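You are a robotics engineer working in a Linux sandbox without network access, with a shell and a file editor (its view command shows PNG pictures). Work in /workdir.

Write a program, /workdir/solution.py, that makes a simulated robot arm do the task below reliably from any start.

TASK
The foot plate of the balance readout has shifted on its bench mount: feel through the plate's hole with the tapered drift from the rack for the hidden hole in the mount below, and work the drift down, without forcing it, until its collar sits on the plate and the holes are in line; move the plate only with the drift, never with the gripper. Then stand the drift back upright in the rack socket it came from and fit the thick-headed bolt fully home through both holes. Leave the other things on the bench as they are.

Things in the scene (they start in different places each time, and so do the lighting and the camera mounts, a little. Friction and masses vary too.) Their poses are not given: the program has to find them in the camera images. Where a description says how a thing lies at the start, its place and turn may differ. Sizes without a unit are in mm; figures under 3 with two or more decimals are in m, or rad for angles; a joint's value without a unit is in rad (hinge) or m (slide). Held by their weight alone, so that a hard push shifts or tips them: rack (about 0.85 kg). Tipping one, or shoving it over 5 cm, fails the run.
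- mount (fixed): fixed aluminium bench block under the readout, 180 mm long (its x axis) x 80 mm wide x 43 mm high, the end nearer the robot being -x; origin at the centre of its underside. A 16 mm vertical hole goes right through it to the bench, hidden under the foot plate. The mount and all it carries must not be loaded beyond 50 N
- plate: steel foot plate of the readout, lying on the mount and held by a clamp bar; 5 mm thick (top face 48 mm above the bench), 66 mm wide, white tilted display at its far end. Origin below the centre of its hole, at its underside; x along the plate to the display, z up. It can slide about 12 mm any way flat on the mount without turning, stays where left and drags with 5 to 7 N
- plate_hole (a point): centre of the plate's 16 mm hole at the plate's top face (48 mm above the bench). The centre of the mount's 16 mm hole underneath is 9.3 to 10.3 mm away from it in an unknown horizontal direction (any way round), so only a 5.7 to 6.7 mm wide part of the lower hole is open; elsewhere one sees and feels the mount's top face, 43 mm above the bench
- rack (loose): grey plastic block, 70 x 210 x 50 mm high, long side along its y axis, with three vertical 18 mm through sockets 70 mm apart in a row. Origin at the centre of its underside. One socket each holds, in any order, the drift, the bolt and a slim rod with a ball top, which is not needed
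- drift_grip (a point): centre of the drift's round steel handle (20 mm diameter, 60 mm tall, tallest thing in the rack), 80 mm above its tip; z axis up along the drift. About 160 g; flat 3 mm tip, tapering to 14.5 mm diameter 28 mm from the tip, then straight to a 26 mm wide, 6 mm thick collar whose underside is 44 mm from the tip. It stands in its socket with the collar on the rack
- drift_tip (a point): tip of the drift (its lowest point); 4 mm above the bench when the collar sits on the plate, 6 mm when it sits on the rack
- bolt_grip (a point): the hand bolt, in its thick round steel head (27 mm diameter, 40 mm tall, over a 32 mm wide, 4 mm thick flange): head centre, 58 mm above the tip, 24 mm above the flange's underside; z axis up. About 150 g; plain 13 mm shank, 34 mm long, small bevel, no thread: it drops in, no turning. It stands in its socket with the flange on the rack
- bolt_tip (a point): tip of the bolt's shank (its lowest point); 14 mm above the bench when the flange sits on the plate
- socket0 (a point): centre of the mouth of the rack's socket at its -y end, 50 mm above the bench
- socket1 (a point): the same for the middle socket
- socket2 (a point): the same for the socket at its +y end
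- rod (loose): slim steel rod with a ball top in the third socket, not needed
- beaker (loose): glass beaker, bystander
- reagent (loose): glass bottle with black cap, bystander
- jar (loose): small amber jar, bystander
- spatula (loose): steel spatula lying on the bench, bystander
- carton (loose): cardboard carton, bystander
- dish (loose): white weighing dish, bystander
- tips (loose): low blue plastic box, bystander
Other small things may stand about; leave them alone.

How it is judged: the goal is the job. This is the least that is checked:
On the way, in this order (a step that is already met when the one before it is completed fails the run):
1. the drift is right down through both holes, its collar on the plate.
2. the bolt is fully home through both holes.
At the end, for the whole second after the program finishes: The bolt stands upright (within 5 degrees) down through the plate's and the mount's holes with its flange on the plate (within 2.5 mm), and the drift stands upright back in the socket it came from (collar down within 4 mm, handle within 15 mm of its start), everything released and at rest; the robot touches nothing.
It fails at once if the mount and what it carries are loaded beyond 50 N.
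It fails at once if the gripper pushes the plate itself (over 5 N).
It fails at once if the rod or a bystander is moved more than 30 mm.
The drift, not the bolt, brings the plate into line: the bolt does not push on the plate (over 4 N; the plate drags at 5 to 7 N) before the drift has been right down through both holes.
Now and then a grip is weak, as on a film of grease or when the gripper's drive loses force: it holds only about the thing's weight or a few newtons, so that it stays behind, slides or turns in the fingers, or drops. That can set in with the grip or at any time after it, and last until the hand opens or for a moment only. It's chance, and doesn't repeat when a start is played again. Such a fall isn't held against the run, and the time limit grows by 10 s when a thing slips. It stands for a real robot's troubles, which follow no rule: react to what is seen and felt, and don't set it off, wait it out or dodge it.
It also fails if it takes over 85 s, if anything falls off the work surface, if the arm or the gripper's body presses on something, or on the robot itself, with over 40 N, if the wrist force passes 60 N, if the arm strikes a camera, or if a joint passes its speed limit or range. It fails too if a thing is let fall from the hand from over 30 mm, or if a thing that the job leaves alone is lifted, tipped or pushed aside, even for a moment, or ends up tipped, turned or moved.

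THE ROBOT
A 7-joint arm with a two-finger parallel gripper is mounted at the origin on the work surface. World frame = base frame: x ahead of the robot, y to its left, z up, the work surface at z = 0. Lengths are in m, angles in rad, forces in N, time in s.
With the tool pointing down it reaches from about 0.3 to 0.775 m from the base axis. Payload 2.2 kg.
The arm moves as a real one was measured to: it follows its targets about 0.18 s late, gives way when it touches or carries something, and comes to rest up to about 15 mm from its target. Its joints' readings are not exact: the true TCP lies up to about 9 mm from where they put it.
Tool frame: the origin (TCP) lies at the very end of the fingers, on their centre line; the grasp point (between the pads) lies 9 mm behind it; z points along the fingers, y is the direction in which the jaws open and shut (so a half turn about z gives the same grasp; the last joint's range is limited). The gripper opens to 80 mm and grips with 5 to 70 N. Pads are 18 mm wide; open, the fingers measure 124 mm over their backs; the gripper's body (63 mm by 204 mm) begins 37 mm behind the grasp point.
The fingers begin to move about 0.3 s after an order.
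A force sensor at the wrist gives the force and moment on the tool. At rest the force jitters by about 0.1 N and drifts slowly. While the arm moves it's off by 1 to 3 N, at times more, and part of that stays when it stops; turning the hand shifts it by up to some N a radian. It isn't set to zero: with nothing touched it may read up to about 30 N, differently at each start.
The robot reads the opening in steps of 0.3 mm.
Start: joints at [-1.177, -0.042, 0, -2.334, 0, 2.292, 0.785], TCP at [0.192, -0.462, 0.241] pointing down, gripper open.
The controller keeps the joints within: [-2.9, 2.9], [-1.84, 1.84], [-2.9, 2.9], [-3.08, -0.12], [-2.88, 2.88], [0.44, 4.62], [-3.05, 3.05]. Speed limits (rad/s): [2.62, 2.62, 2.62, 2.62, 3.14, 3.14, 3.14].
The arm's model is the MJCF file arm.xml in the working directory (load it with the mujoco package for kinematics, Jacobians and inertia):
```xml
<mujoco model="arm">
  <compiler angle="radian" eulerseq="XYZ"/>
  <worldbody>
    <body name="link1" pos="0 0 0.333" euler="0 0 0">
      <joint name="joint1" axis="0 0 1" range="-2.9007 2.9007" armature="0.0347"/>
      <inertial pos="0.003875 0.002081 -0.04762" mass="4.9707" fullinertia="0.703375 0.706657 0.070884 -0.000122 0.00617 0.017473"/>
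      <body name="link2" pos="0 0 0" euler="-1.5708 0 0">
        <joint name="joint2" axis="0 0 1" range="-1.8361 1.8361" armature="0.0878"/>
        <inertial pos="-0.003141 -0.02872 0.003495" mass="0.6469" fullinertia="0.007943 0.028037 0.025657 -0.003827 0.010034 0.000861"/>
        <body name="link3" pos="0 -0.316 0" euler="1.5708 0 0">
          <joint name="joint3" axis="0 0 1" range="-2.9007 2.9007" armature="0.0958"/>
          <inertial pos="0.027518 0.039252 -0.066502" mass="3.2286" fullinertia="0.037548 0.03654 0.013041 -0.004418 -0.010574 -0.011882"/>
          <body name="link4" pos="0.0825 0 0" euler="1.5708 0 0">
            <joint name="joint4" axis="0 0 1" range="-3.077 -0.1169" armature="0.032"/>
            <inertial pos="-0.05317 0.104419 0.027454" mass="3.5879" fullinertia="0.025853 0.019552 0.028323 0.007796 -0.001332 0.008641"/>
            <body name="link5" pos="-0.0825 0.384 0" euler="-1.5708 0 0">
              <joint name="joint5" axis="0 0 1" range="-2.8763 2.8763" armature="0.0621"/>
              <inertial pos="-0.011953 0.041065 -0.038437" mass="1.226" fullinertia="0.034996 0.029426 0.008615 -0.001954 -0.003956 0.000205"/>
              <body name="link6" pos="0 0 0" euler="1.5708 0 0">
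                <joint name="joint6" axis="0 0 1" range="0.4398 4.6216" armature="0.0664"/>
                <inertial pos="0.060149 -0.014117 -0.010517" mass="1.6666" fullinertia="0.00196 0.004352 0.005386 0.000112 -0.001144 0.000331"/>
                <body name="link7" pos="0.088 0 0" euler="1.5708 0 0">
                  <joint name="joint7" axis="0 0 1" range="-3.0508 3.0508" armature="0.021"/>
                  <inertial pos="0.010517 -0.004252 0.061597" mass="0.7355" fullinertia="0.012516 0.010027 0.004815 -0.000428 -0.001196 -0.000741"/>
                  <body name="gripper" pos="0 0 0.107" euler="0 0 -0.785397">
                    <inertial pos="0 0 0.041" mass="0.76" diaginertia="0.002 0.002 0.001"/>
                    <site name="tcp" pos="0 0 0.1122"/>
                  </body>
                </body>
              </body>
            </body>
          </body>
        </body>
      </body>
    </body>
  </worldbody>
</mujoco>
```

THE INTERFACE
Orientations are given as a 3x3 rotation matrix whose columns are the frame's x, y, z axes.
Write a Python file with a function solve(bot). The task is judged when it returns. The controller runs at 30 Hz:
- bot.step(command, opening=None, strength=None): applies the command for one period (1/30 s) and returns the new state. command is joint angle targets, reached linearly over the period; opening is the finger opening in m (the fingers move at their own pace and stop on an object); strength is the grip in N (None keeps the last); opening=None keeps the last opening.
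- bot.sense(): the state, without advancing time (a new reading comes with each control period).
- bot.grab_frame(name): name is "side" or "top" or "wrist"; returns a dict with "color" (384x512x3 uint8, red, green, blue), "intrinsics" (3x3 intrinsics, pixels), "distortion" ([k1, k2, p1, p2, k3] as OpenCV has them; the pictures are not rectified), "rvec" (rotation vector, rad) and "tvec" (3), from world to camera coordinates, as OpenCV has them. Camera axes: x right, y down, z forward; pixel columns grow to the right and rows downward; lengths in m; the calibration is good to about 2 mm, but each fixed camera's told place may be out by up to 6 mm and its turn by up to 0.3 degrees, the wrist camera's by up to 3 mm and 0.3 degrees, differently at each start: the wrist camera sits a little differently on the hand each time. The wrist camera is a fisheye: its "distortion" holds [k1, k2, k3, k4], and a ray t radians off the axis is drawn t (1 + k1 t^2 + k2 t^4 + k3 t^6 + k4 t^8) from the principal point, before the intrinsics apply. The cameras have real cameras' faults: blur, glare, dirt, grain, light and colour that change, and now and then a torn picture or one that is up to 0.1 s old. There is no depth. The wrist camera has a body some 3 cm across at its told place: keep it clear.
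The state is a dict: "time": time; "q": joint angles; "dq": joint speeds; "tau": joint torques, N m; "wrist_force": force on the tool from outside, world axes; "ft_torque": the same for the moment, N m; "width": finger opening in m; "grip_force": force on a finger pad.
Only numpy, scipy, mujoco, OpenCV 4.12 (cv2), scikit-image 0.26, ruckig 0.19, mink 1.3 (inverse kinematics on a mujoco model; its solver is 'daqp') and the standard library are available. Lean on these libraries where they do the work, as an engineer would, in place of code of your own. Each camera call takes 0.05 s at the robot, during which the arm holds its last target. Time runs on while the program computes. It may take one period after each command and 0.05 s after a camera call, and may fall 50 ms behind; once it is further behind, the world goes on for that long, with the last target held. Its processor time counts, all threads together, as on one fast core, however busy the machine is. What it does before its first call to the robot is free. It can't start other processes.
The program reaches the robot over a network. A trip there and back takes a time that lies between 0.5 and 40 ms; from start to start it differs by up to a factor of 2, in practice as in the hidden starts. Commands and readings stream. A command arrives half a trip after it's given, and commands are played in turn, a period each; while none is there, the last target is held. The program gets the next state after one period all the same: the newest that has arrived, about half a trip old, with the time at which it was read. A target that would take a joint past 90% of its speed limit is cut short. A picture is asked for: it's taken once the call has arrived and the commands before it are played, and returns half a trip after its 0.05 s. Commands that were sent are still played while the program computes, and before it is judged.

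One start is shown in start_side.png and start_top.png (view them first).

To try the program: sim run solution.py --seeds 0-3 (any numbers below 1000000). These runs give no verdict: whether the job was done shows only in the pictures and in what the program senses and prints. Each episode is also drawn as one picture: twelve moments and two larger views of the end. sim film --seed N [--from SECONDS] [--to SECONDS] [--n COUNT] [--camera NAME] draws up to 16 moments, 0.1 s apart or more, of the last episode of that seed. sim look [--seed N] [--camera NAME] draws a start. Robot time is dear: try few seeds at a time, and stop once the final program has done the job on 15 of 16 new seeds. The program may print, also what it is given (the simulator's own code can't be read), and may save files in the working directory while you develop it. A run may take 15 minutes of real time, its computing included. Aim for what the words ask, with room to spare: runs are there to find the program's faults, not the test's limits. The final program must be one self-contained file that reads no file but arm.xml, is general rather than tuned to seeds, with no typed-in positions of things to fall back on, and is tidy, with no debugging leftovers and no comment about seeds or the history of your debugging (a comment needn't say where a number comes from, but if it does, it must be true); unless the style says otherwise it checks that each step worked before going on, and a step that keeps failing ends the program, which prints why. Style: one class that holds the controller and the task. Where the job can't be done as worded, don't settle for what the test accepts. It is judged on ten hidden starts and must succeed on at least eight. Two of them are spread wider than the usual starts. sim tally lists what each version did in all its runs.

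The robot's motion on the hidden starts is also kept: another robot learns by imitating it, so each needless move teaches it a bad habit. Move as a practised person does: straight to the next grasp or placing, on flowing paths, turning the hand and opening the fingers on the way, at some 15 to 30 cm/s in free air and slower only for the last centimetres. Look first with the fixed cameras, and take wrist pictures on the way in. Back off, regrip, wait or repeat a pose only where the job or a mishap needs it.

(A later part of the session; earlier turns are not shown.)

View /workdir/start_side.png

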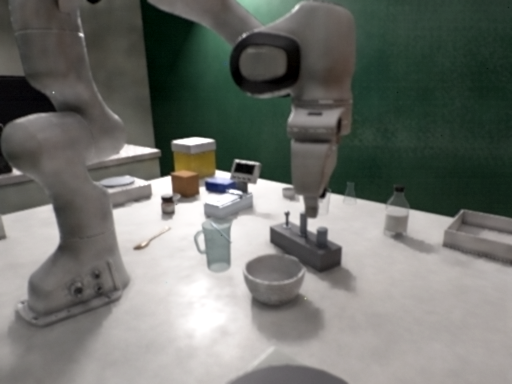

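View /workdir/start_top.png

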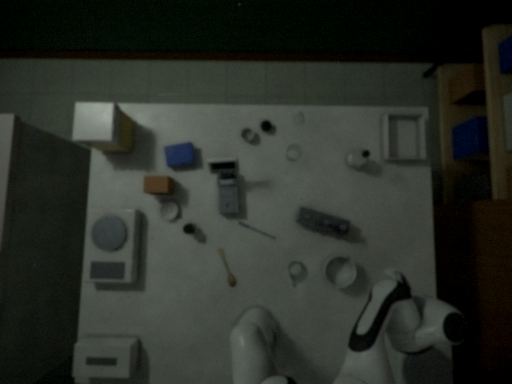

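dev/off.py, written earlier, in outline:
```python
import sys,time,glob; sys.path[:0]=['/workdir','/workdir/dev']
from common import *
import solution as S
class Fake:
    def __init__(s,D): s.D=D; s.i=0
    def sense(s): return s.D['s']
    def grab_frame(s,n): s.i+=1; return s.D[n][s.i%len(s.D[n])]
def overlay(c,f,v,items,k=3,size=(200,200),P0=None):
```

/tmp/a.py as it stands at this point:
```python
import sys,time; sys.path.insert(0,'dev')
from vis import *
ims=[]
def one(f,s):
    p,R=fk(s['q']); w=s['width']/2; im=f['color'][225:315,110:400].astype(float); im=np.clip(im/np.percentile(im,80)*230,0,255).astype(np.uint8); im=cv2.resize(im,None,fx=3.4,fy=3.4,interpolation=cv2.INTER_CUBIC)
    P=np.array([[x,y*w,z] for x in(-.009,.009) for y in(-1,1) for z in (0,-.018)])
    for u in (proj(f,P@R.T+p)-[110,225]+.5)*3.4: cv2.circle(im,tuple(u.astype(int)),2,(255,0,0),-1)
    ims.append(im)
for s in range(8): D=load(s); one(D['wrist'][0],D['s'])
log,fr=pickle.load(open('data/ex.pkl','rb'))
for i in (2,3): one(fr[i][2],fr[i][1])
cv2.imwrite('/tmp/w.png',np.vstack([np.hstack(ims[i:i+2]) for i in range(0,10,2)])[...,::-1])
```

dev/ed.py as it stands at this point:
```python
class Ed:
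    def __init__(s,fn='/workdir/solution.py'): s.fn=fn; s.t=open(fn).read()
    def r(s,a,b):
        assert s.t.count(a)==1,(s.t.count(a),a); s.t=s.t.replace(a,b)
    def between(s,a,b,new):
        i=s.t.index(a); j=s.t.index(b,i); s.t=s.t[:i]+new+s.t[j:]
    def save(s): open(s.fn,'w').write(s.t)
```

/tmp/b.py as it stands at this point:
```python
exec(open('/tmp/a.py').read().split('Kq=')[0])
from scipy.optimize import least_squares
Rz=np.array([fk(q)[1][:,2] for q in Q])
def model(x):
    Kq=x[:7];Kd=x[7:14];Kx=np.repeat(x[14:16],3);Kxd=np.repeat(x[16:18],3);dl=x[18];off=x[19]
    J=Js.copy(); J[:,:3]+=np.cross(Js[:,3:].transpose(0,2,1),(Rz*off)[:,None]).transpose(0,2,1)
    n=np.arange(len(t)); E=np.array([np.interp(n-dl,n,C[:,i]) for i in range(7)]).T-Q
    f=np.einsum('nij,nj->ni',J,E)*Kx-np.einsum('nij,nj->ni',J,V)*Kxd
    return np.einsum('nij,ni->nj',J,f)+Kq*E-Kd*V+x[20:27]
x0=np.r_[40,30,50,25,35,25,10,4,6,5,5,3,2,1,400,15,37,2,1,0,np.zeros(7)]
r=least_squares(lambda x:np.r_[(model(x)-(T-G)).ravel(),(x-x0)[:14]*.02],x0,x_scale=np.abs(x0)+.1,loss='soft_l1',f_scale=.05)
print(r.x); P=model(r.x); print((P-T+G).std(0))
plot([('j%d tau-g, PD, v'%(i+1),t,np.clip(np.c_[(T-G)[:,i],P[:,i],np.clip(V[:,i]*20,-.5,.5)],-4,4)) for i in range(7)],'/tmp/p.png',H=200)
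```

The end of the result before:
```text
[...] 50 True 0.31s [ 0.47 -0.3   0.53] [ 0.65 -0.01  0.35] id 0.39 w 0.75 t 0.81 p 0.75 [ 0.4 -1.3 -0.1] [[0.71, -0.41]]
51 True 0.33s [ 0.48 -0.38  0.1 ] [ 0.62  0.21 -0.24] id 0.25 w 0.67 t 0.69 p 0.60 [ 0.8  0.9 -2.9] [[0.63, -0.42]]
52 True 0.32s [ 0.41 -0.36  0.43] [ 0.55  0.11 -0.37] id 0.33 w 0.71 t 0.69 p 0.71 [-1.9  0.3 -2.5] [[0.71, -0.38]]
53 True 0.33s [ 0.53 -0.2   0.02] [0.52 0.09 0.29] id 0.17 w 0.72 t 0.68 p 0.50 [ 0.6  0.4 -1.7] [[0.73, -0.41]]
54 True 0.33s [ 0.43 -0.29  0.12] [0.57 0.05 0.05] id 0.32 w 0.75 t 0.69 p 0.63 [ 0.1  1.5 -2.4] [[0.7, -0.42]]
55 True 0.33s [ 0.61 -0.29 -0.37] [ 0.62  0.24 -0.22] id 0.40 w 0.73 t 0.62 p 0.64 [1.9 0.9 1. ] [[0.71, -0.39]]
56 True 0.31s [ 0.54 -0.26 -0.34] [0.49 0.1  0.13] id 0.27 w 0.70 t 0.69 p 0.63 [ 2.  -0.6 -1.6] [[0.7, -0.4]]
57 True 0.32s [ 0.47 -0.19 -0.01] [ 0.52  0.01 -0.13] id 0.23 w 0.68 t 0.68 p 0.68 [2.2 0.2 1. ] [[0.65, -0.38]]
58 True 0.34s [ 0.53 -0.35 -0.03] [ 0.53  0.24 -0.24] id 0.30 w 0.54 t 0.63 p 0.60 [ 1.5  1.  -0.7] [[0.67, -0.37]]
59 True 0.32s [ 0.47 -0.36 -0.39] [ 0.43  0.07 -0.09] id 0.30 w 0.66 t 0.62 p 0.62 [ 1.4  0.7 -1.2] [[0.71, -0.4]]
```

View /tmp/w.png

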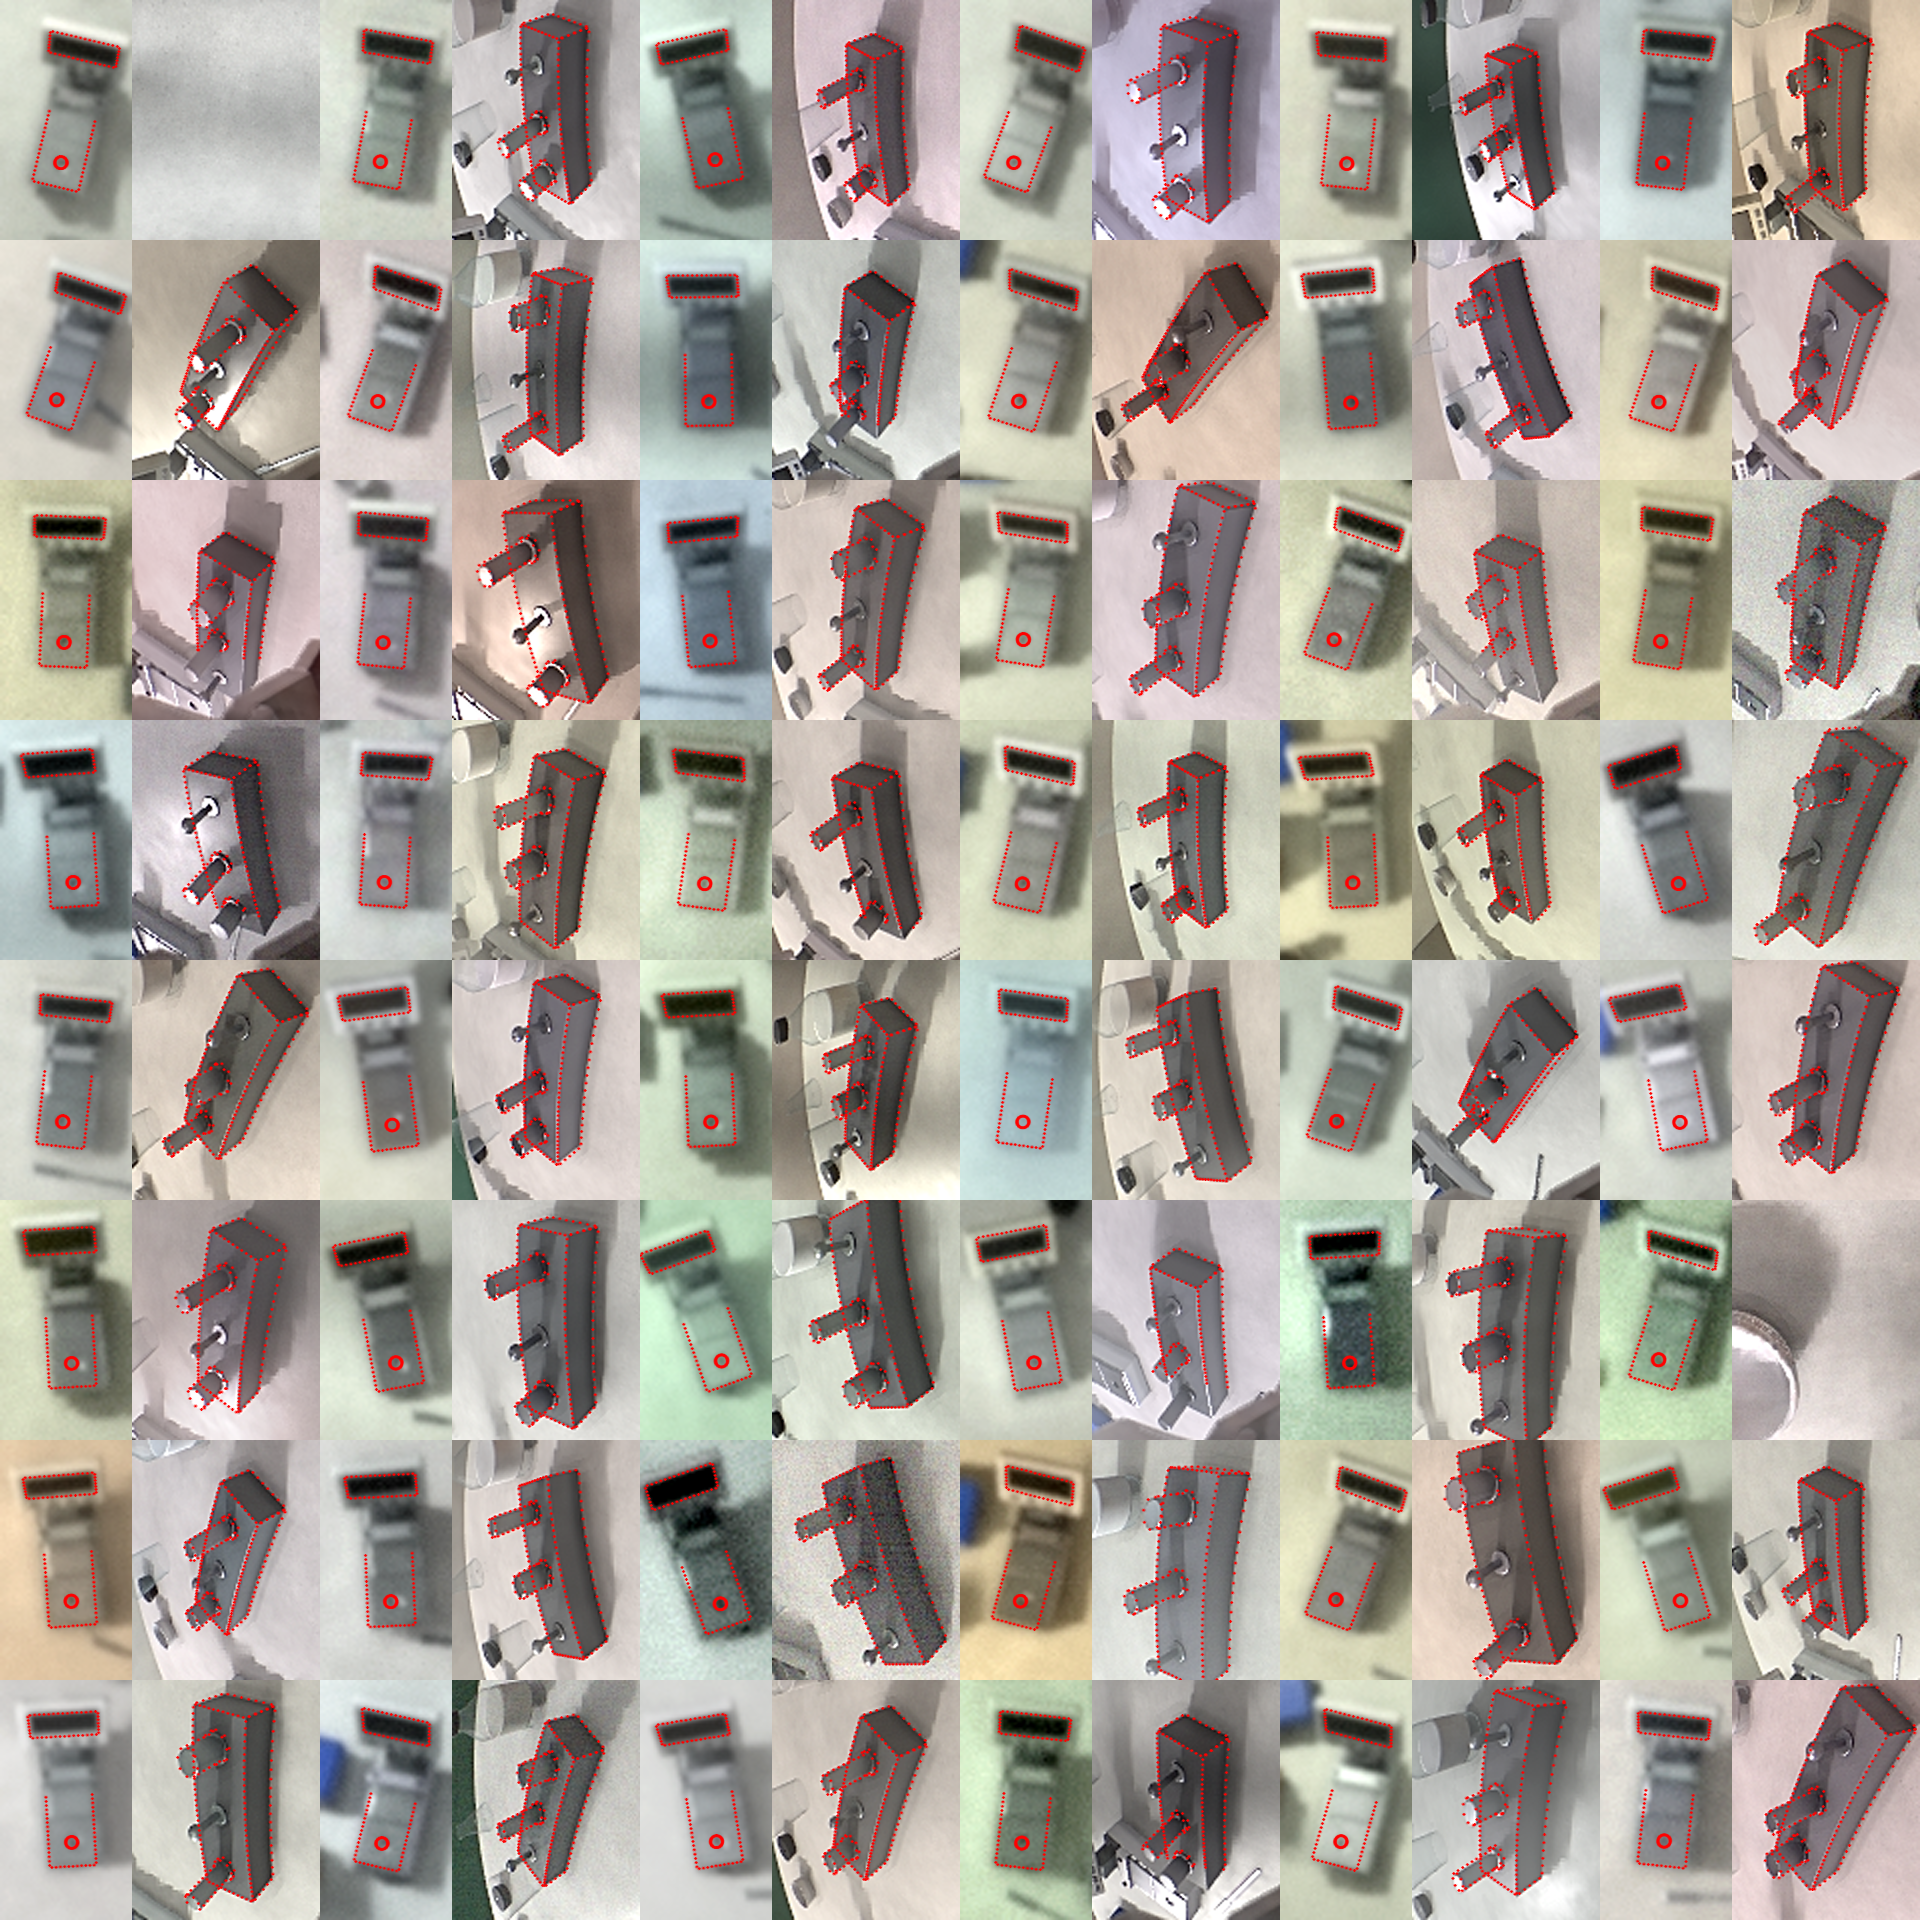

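```bash
cd /workdir; cat > /tmp/a.py <<'E'
import sys; sys.path.insert(0,'dev')
from off import *
ims=[]
for s in (12,47):
    D=load(s); c=S.PlateFitter(Fake(D)); sc=c.scan
    def scan(*a):
        r=sc(*a[:-1],10); print(a[2].__name__,[(round(x,2),p.round(2).tolist()) for x,p in r]) if 'rack' in a[2].__name__ else 0; return r[:a[-1]]
    c.scan=scan; c.survey()
    im=np.median([f['color'] for f in D['top']],0); ims.append(cv2.resize(np.clip(im/np.median(im[130:280,150:380])*150,0,255).astype(np.uint8)[80:330,90:430],None,fx=2.8,fy=2.8,interpolation=cv2.INTER_CUBIC))
sheet(ims,2)
E
python /tmp/a.py
```

View /tmp/w.png

```text
rate_rack [(np.float64(0.32), [0.64, 0.56, 0.94]), (np.float64(0.31), [0.58, 0.03, -1.1]), (np.float64(0.29), [0.31, -0.52, 0.94]), (np.float64(0.27), [0.56, 0.46, -0.16]), (np.float64(0.26), [0.36, -0.25, -0.31]), (np.float64(0.21), [0.23, -0.46, 0.94]), (np.float64(0.21), [0.44, -0.56, 1.1]), (np.float64(0.2), [0.32, 0.5, -1.57]), (np.float64(0.19), [0.52, -0.55, 1.26]), (np.float64(0.16), [0.37, 0.31, -0.94])]
rate_rack [(np.float64(0.56), [0.29, 0.49, -1.57]), (np.float64(0.49), [0.2, -0.42, -1.57]), (np.float64(0.49), [0.39, 0.49, -1.57]), (np.float64(0.42), [0.64, -0.18, 0.79]), (np.float64(0.37), [0.52, -0.52, -1.41]), (np.float64(0.35), [0.34, -0.53, -1.57]), (np.float64(0.33), [0.39, -0.52, -1.57]), (np.float64(0.32), [0.72, -0.46, 0.0]), (np.float64(0.29), [0.59, -0.52, -1.57]), (np.float64(0.25), [0.62, 0.02, 0.47])]
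```

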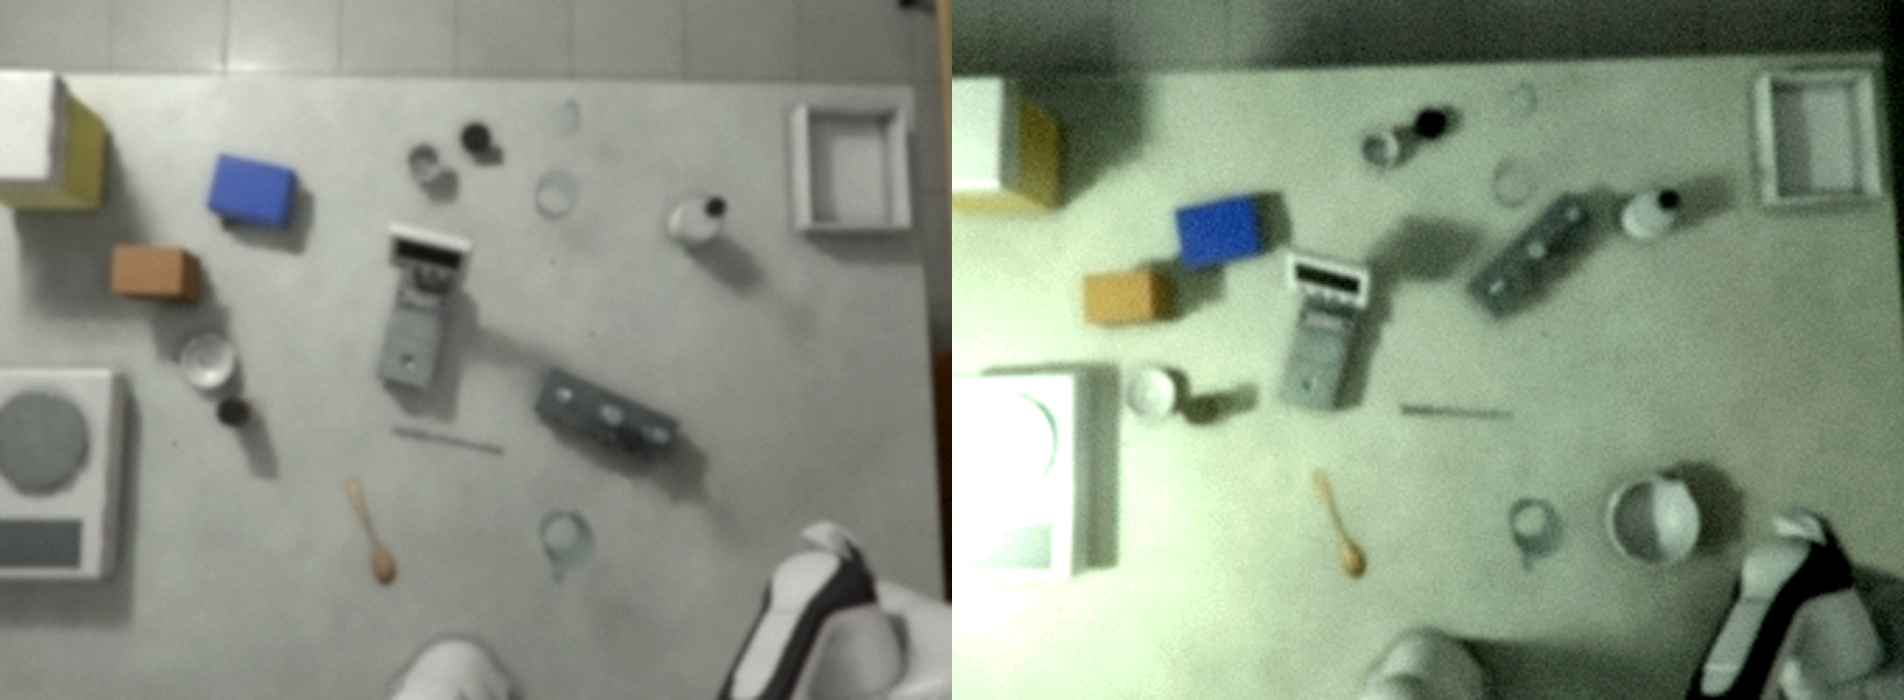

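```bash
cd /workdir; python - <<'E'
import sys; sys.path.insert(0,'dev')
from ed import Ed
e=Ed()
e.r("cell, half = 0.004, 140","cell, half = 0.004, 160")
e.r('''        x = x + 0.5
        in_reach = (np.hypot(x, y) > 0.3) & (np.hypot(x, y) < 0.85) & (x > 0.2)''','''        in_map = np.hypot(x, y) < half * cell - 0.125
        x = x + 0.5
        in_reach = in_map & (np.hypot(x, y) > 0.3) & (np.hypot(x, y) < 0.95) & (x > 0.2)''')
e.r('''        if not (self.find_plate(scan, top) and self.find_rack(scan, top, wrist)):''','''        without_glints = cv2.morphologyEx(lightness, cv2.MORPH_OPEN, np.ones((9, 9)))
        if not (self.find_plate(scan, top) and self.find_rack(partial(self.scan, top, without_glints), top, wrist)):''')
e.r("range(-90, 90, 9), 4)","range(-90, 90, 9), 6)")
e.r("product(places[:3], (-0.03, 0, 0.03), (-0.01, 0.01))","product(places[:4], (-0.03, 0, 0.03), (-0.012, 0.012))")
e.r('''            inside = x < 0.034 if z == PALM_HEIGHT else (np.abs(x) < 0.011) & (np.abs(outward - 0.011) < 0.013)
''','''            if z == PALM_HEIGHT:
                inside = (x < 0.033) & (np.abs(y) < 0.105)
            else:
                inside = (np.abs(x) < 0.011) & (np.abs(outward - 0.011) < 0.013)
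''')
e.save()
E
export OMP_NUM_THREADS=1 OPENBLAS_NUM_THREADS=1; python /tmp/a.py; cat > /tmp/b.py <<'E'
import sys; sys.path.insert(0,'dev')
from off import *
for s in range(60):
    D=load(s); c=S.PlateFitter(Fake(D)); sc=c.scan; R={}
    def scan(*a):
        r=sc(*a); R[a[2].__name__]=r; return r
    c.scan=scan; t=time.process_time(); ok=c.survey(); t=time.process_time()-t
    r=[(x,p) for x,p in R['rate_rack'] if not c.on_readout(p)]; dist=[np.linalg.norm(p[:2]-c.rack.pose[:2]) for x,p in r]; i=np.argmin(dist)
    l=sorted([c.likeness[range(3),p].sum() for p in S.permutations(range(3))]); v=c.wrist_view()
    print(s,ok,'rank',i,'d%.0f'%(dist[i]*1e3),'%.2f/%.2f'%(r[0][0],r[1][0]),'scr %.2f/%.2f'%(R['rate_screen'][0][0],R['rate_screen'][1][0]),'id %.2f w %.2f %.2fs'%(l[-1]-l[-2],c.fit(v,S.rack_edges,c.rack.pose,S.spread(.002,.002,.001,.01))[2],t),end='\n' if s%2 else '  |  ')
E
python /tmp/b.py
```

```text
rate_rack [(np.float64(0.32), [0.38, -0.24, -0.47]), (np.float64(0.29), [0.59, 0.03, -1.1]), (np.float64(0.21), [0.56, 0.46, -0.16]), (np.float64(0.18), [0.45, 0.35, -1.1]), (np.float64(0.14), [0.47, 0.03, 1.26]), (np.float64(0.13), [0.4, 0.32, -1.1]), (np.float64(0.09), [0.61, -0.45, -0.79]), (np.float64(0.08), [0.7, -0.19, -0.79]), (np.float64(0.08), [0.78, -0.17, 1.26]), (np.float64(0.07), [0.5, 0.38, -1.1])]
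rate_rack [(np.float64(0.47), [0.64, -0.19, 0.79]), (np.float64(0.45), [0.38, 0.49, -1.57]), (np.float64(0.43), [0.2, -0.42, -1.57]), (np.float64(0.26), [0.62, -0.09, -0.47]), (np.float64(0.26), [0.72, -0.46, 0.16]), (np.float64(0.19), [0.61, 0.06, 0.31]), (np.float64(0.18), [0.54, 0.13, -1.26]), (np.float64(0.18), [0.71, -0.37, 0.16]), (np.float64(0.16), [0.84, -0.01, 0.47]), (np.float64(0.15), [0.43, 0.38, -0.16])]
0 True rank 0 d14 0.46/0.44 scr 0.90/0.16 id 0.23 w 0.63 0.59s  |  1 True rank 0 d17 0.41/0.18 scr 0.36/0.15 id 0.36 w 0.65 0.56s
2 True rank 0 d7 0.57/0.49 scr 1.18/0.29 id 0.17 w 0.65 0.52s  |  3 True rank 0 d20 0.48/0.39 scr 0.70/0.21 id 0.35 w 0.67 0.54s
4 True rank 0 d14 0.54/0.42 scr 0.83/0.23 id 0.42 w 0.72 0.54s  |  5 True rank 0 d19 0.38/0.19 scr 0.36/0.17 id 0.39 w 0.73 0.58s
6 True rank 0 d11 0.49/0.29 scr 1.13/0.32 id 0.20 w 0.68 0.63s  |  7 True rank 0 d10 0.65/0.46 scr 1.02/0.21 id 0.33 w 0.70 0.52s
8 True rank 0 d18 0.59/0.51 scr 1.98/0.32 id 0.22 w 0.68 0.58s  |  9 True rank 2 d17 0.41/0.35 scr 0.61/0.23 id 0.45 w 0.61 0.66s
10 True rank 1 d2 0.50/0.48 scr 0.94/0.18 id 0.21 w 0.73 0.56s  |  11 True rank 0 d14 0.51/0.19 scr 0.35/0.15 id 0.29 w 0.79 0.61s
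12 True rank 0 d33 0.32/0.21 scr 0.83/0.20 id 0.20 w 0.61 0.67s  |  13 True rank 0 d2 0.56/0.24 scr 0.92/0.23 id 0.28 w 0.70 0.67s
14 True rank 0 d13 0.50/0.23 scr 0.69/0.24 id 0.29 w 0.69 0.66s  |  15 True rank 0 d11 0.54/0.21 scr 0.77/0.25 id 0.36 w 0.67 0.59s
16 True rank 0 d22 0.36/0.20 scr 0.61/0.29 id 0.19 w 0.71 0.62s  |  17 True rank 0 d1 0.63/0.42 scr 1.02/0.30 id 0.25 w 0.66 0.59s
18 True rank 0 d9 0.48/0.38 scr 0.70/0.27 id 0.26 w 0.70 0.61s  |  19 True rank 0 d5 0.69/0.35 scr 1.21/0.24 id 0.31 w 0.73 0.63s
20 True rank 0 d13 0.62/0.39 scr 0.82/0.29 id 0.19 w 0.76 0.63s  |  21 True rank 0 d7 0.56/0.30 scr 0.85/0.26 id 0.27 w 0.78 0.61s
22 True rank 0 d6 0.64/0.19 scr 1.11/0.25 id 0.31 w 0.81 0.62s  |  23 True rank 0 d26 0.47/0.39 scr 0.87/0.24 id 0.25 w 0.70 0.68s
24 True rank 0 d38 0.55/0.40 scr 1.67/0.28 id 0.15 w 0.73 0.62s  |  25 True rank 0 d47 0.34/0.32 scr 0.71/0.20 id 0.38 w 0.67 0.53s
26 True rank 0 d17 0.57/0.40 scr 0.74/0.25 id 0.23 w 0.67 0.52s  |  27 True rank 1 d18 0.45/0.45 scr 0.86/0.19 id 0.27 w 0.67 0.57s
28 True rank 1 d30 0.54/0.53 scr 1.25/0.33 id 0.10 w 0.65 0.50s  |  29 True rank 0 d2 0.61/0.48 scr 0.96/0.28 id 0.20 w 0.71 0.52s
30 True rank 0 d17 0.43/0.37 scr 1.20/0.24 id 0.10 w 0.68 0.50s  |  31 True rank 0 d7 0.57/0.48 scr 0.94/0.24 id 0.25 w 0.71 0.51s
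32 True rank 0 d9 0.69/0.34 scr 0.95/0.26 id 0.22 w 0.73 0.49s  |  33 True rank 0 d7 0.64/0.42 scr 1.27/0.24 id 0.27 w 0.72 0.48s
34 True rank 0 d13 0.60/0.37 scr 1.10/0.28 id 0.13 w 0.71 0.47s  |  35 True rank 0 d10 0.60/0.43 scr 1.07/0.23 id 0.40 w 0.66 0.51s
36 True rank 0 d15 0.52/0.38 scr 0.79/0.24 id 0.24 w 0.70 0.48s  |  37 True rank 0 d17 0.47/0.25 scr 0.78/0.19 id 0.31 w 0.68 0.49s
38 True rank 0 d9 0.54/0.29 scr 0.79/0.27 id 0.26 w 0.70 0.50s  |  39 True rank 0 d30 0.35/0.31 scr 0.75/0.27 id 0.41 w 0.70 0.51s
40 True rank 0 d15 0.45/0.19 scr 0.97/0.34 id 0.21 w 0.76 0.48s  |  41 True rank 0 d13 0.56/0.33 scr 0.74/0.24 id 0.34 w 0.72 0.48s
42 True rank 0 d20 0.44/0.37 scr 0.75/0.23 id 0.36 w 0.60 0.50s  |  43 True rank 0 d9 0.55/0.30 scr 0.95/0.32 id 0.42 w 0.70 0.49s
44 True rank 1 d15 0.47/0.41 scr 0.63/0.18 id 0.36 w 0.69 0.46s  |  45 True rank 2 d55 0.47/0.39 scr 1.10/0.30 id 0.01 w 0.70 0.50s
46 True rank 0 d16 0.55/0.55 scr 1.97/0.50 id 0.36 w 0.70 0.55s  |  47 True rank 0 d20 0.47/0.45 scr 1.09/0.49 id 0.16 w 0.72 0.49s
48 True rank 2 d17 0.50/0.50 scr 0.82/0.22 id 0.24 w 0.67 0.63s  |  49 True rank 0 d18 0.47/0.45 scr 1.13/0.35 id 0.43 w 0.73 0.56s
50 True rank 0 d16 0.65/0.51 scr 1.93/0.58 id 0.39 w 0.75 0.58s  |  51 True rank 1 d8 0.50/0.49 scr 1.13/0.39 id 0.25 w 0.67 0.59s
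52 True rank 0 d13 0.55/0.51 scr 1.17/0.27 id 0.33 w 0.72 0.59s  |  53 True rank 0 d13 0.59/0.38 scr 0.51/0.18 id 0.17 w 0.72 0.58s
54 True rank 0 d12 0.51/0.49 scr 0.88/0.19 id 0.31 w 0.75 0.55s  |  55 True rank 0 d16 0.54/0.33 scr 0.94/0.25 id 0.40 w 0.73 0.54s
56 True rank 0 d9 0.60/0.41 scr 0.60/0.19 id 0.27 w 0.70 0.60s  |  57 True rank 0 d16 0.54/0.45 scr 1.33/0.31 id 0.23 w 0.68 0.63s
58 True rank 0 d10 0.50/0.21 scr 0.70/0.28 id 0.32 w 0.54 0.58s  |  59 True rank 1 d22 0.45/0.44 scr 0.76/0.19 id 0.30 w 0.66 0.50s
```

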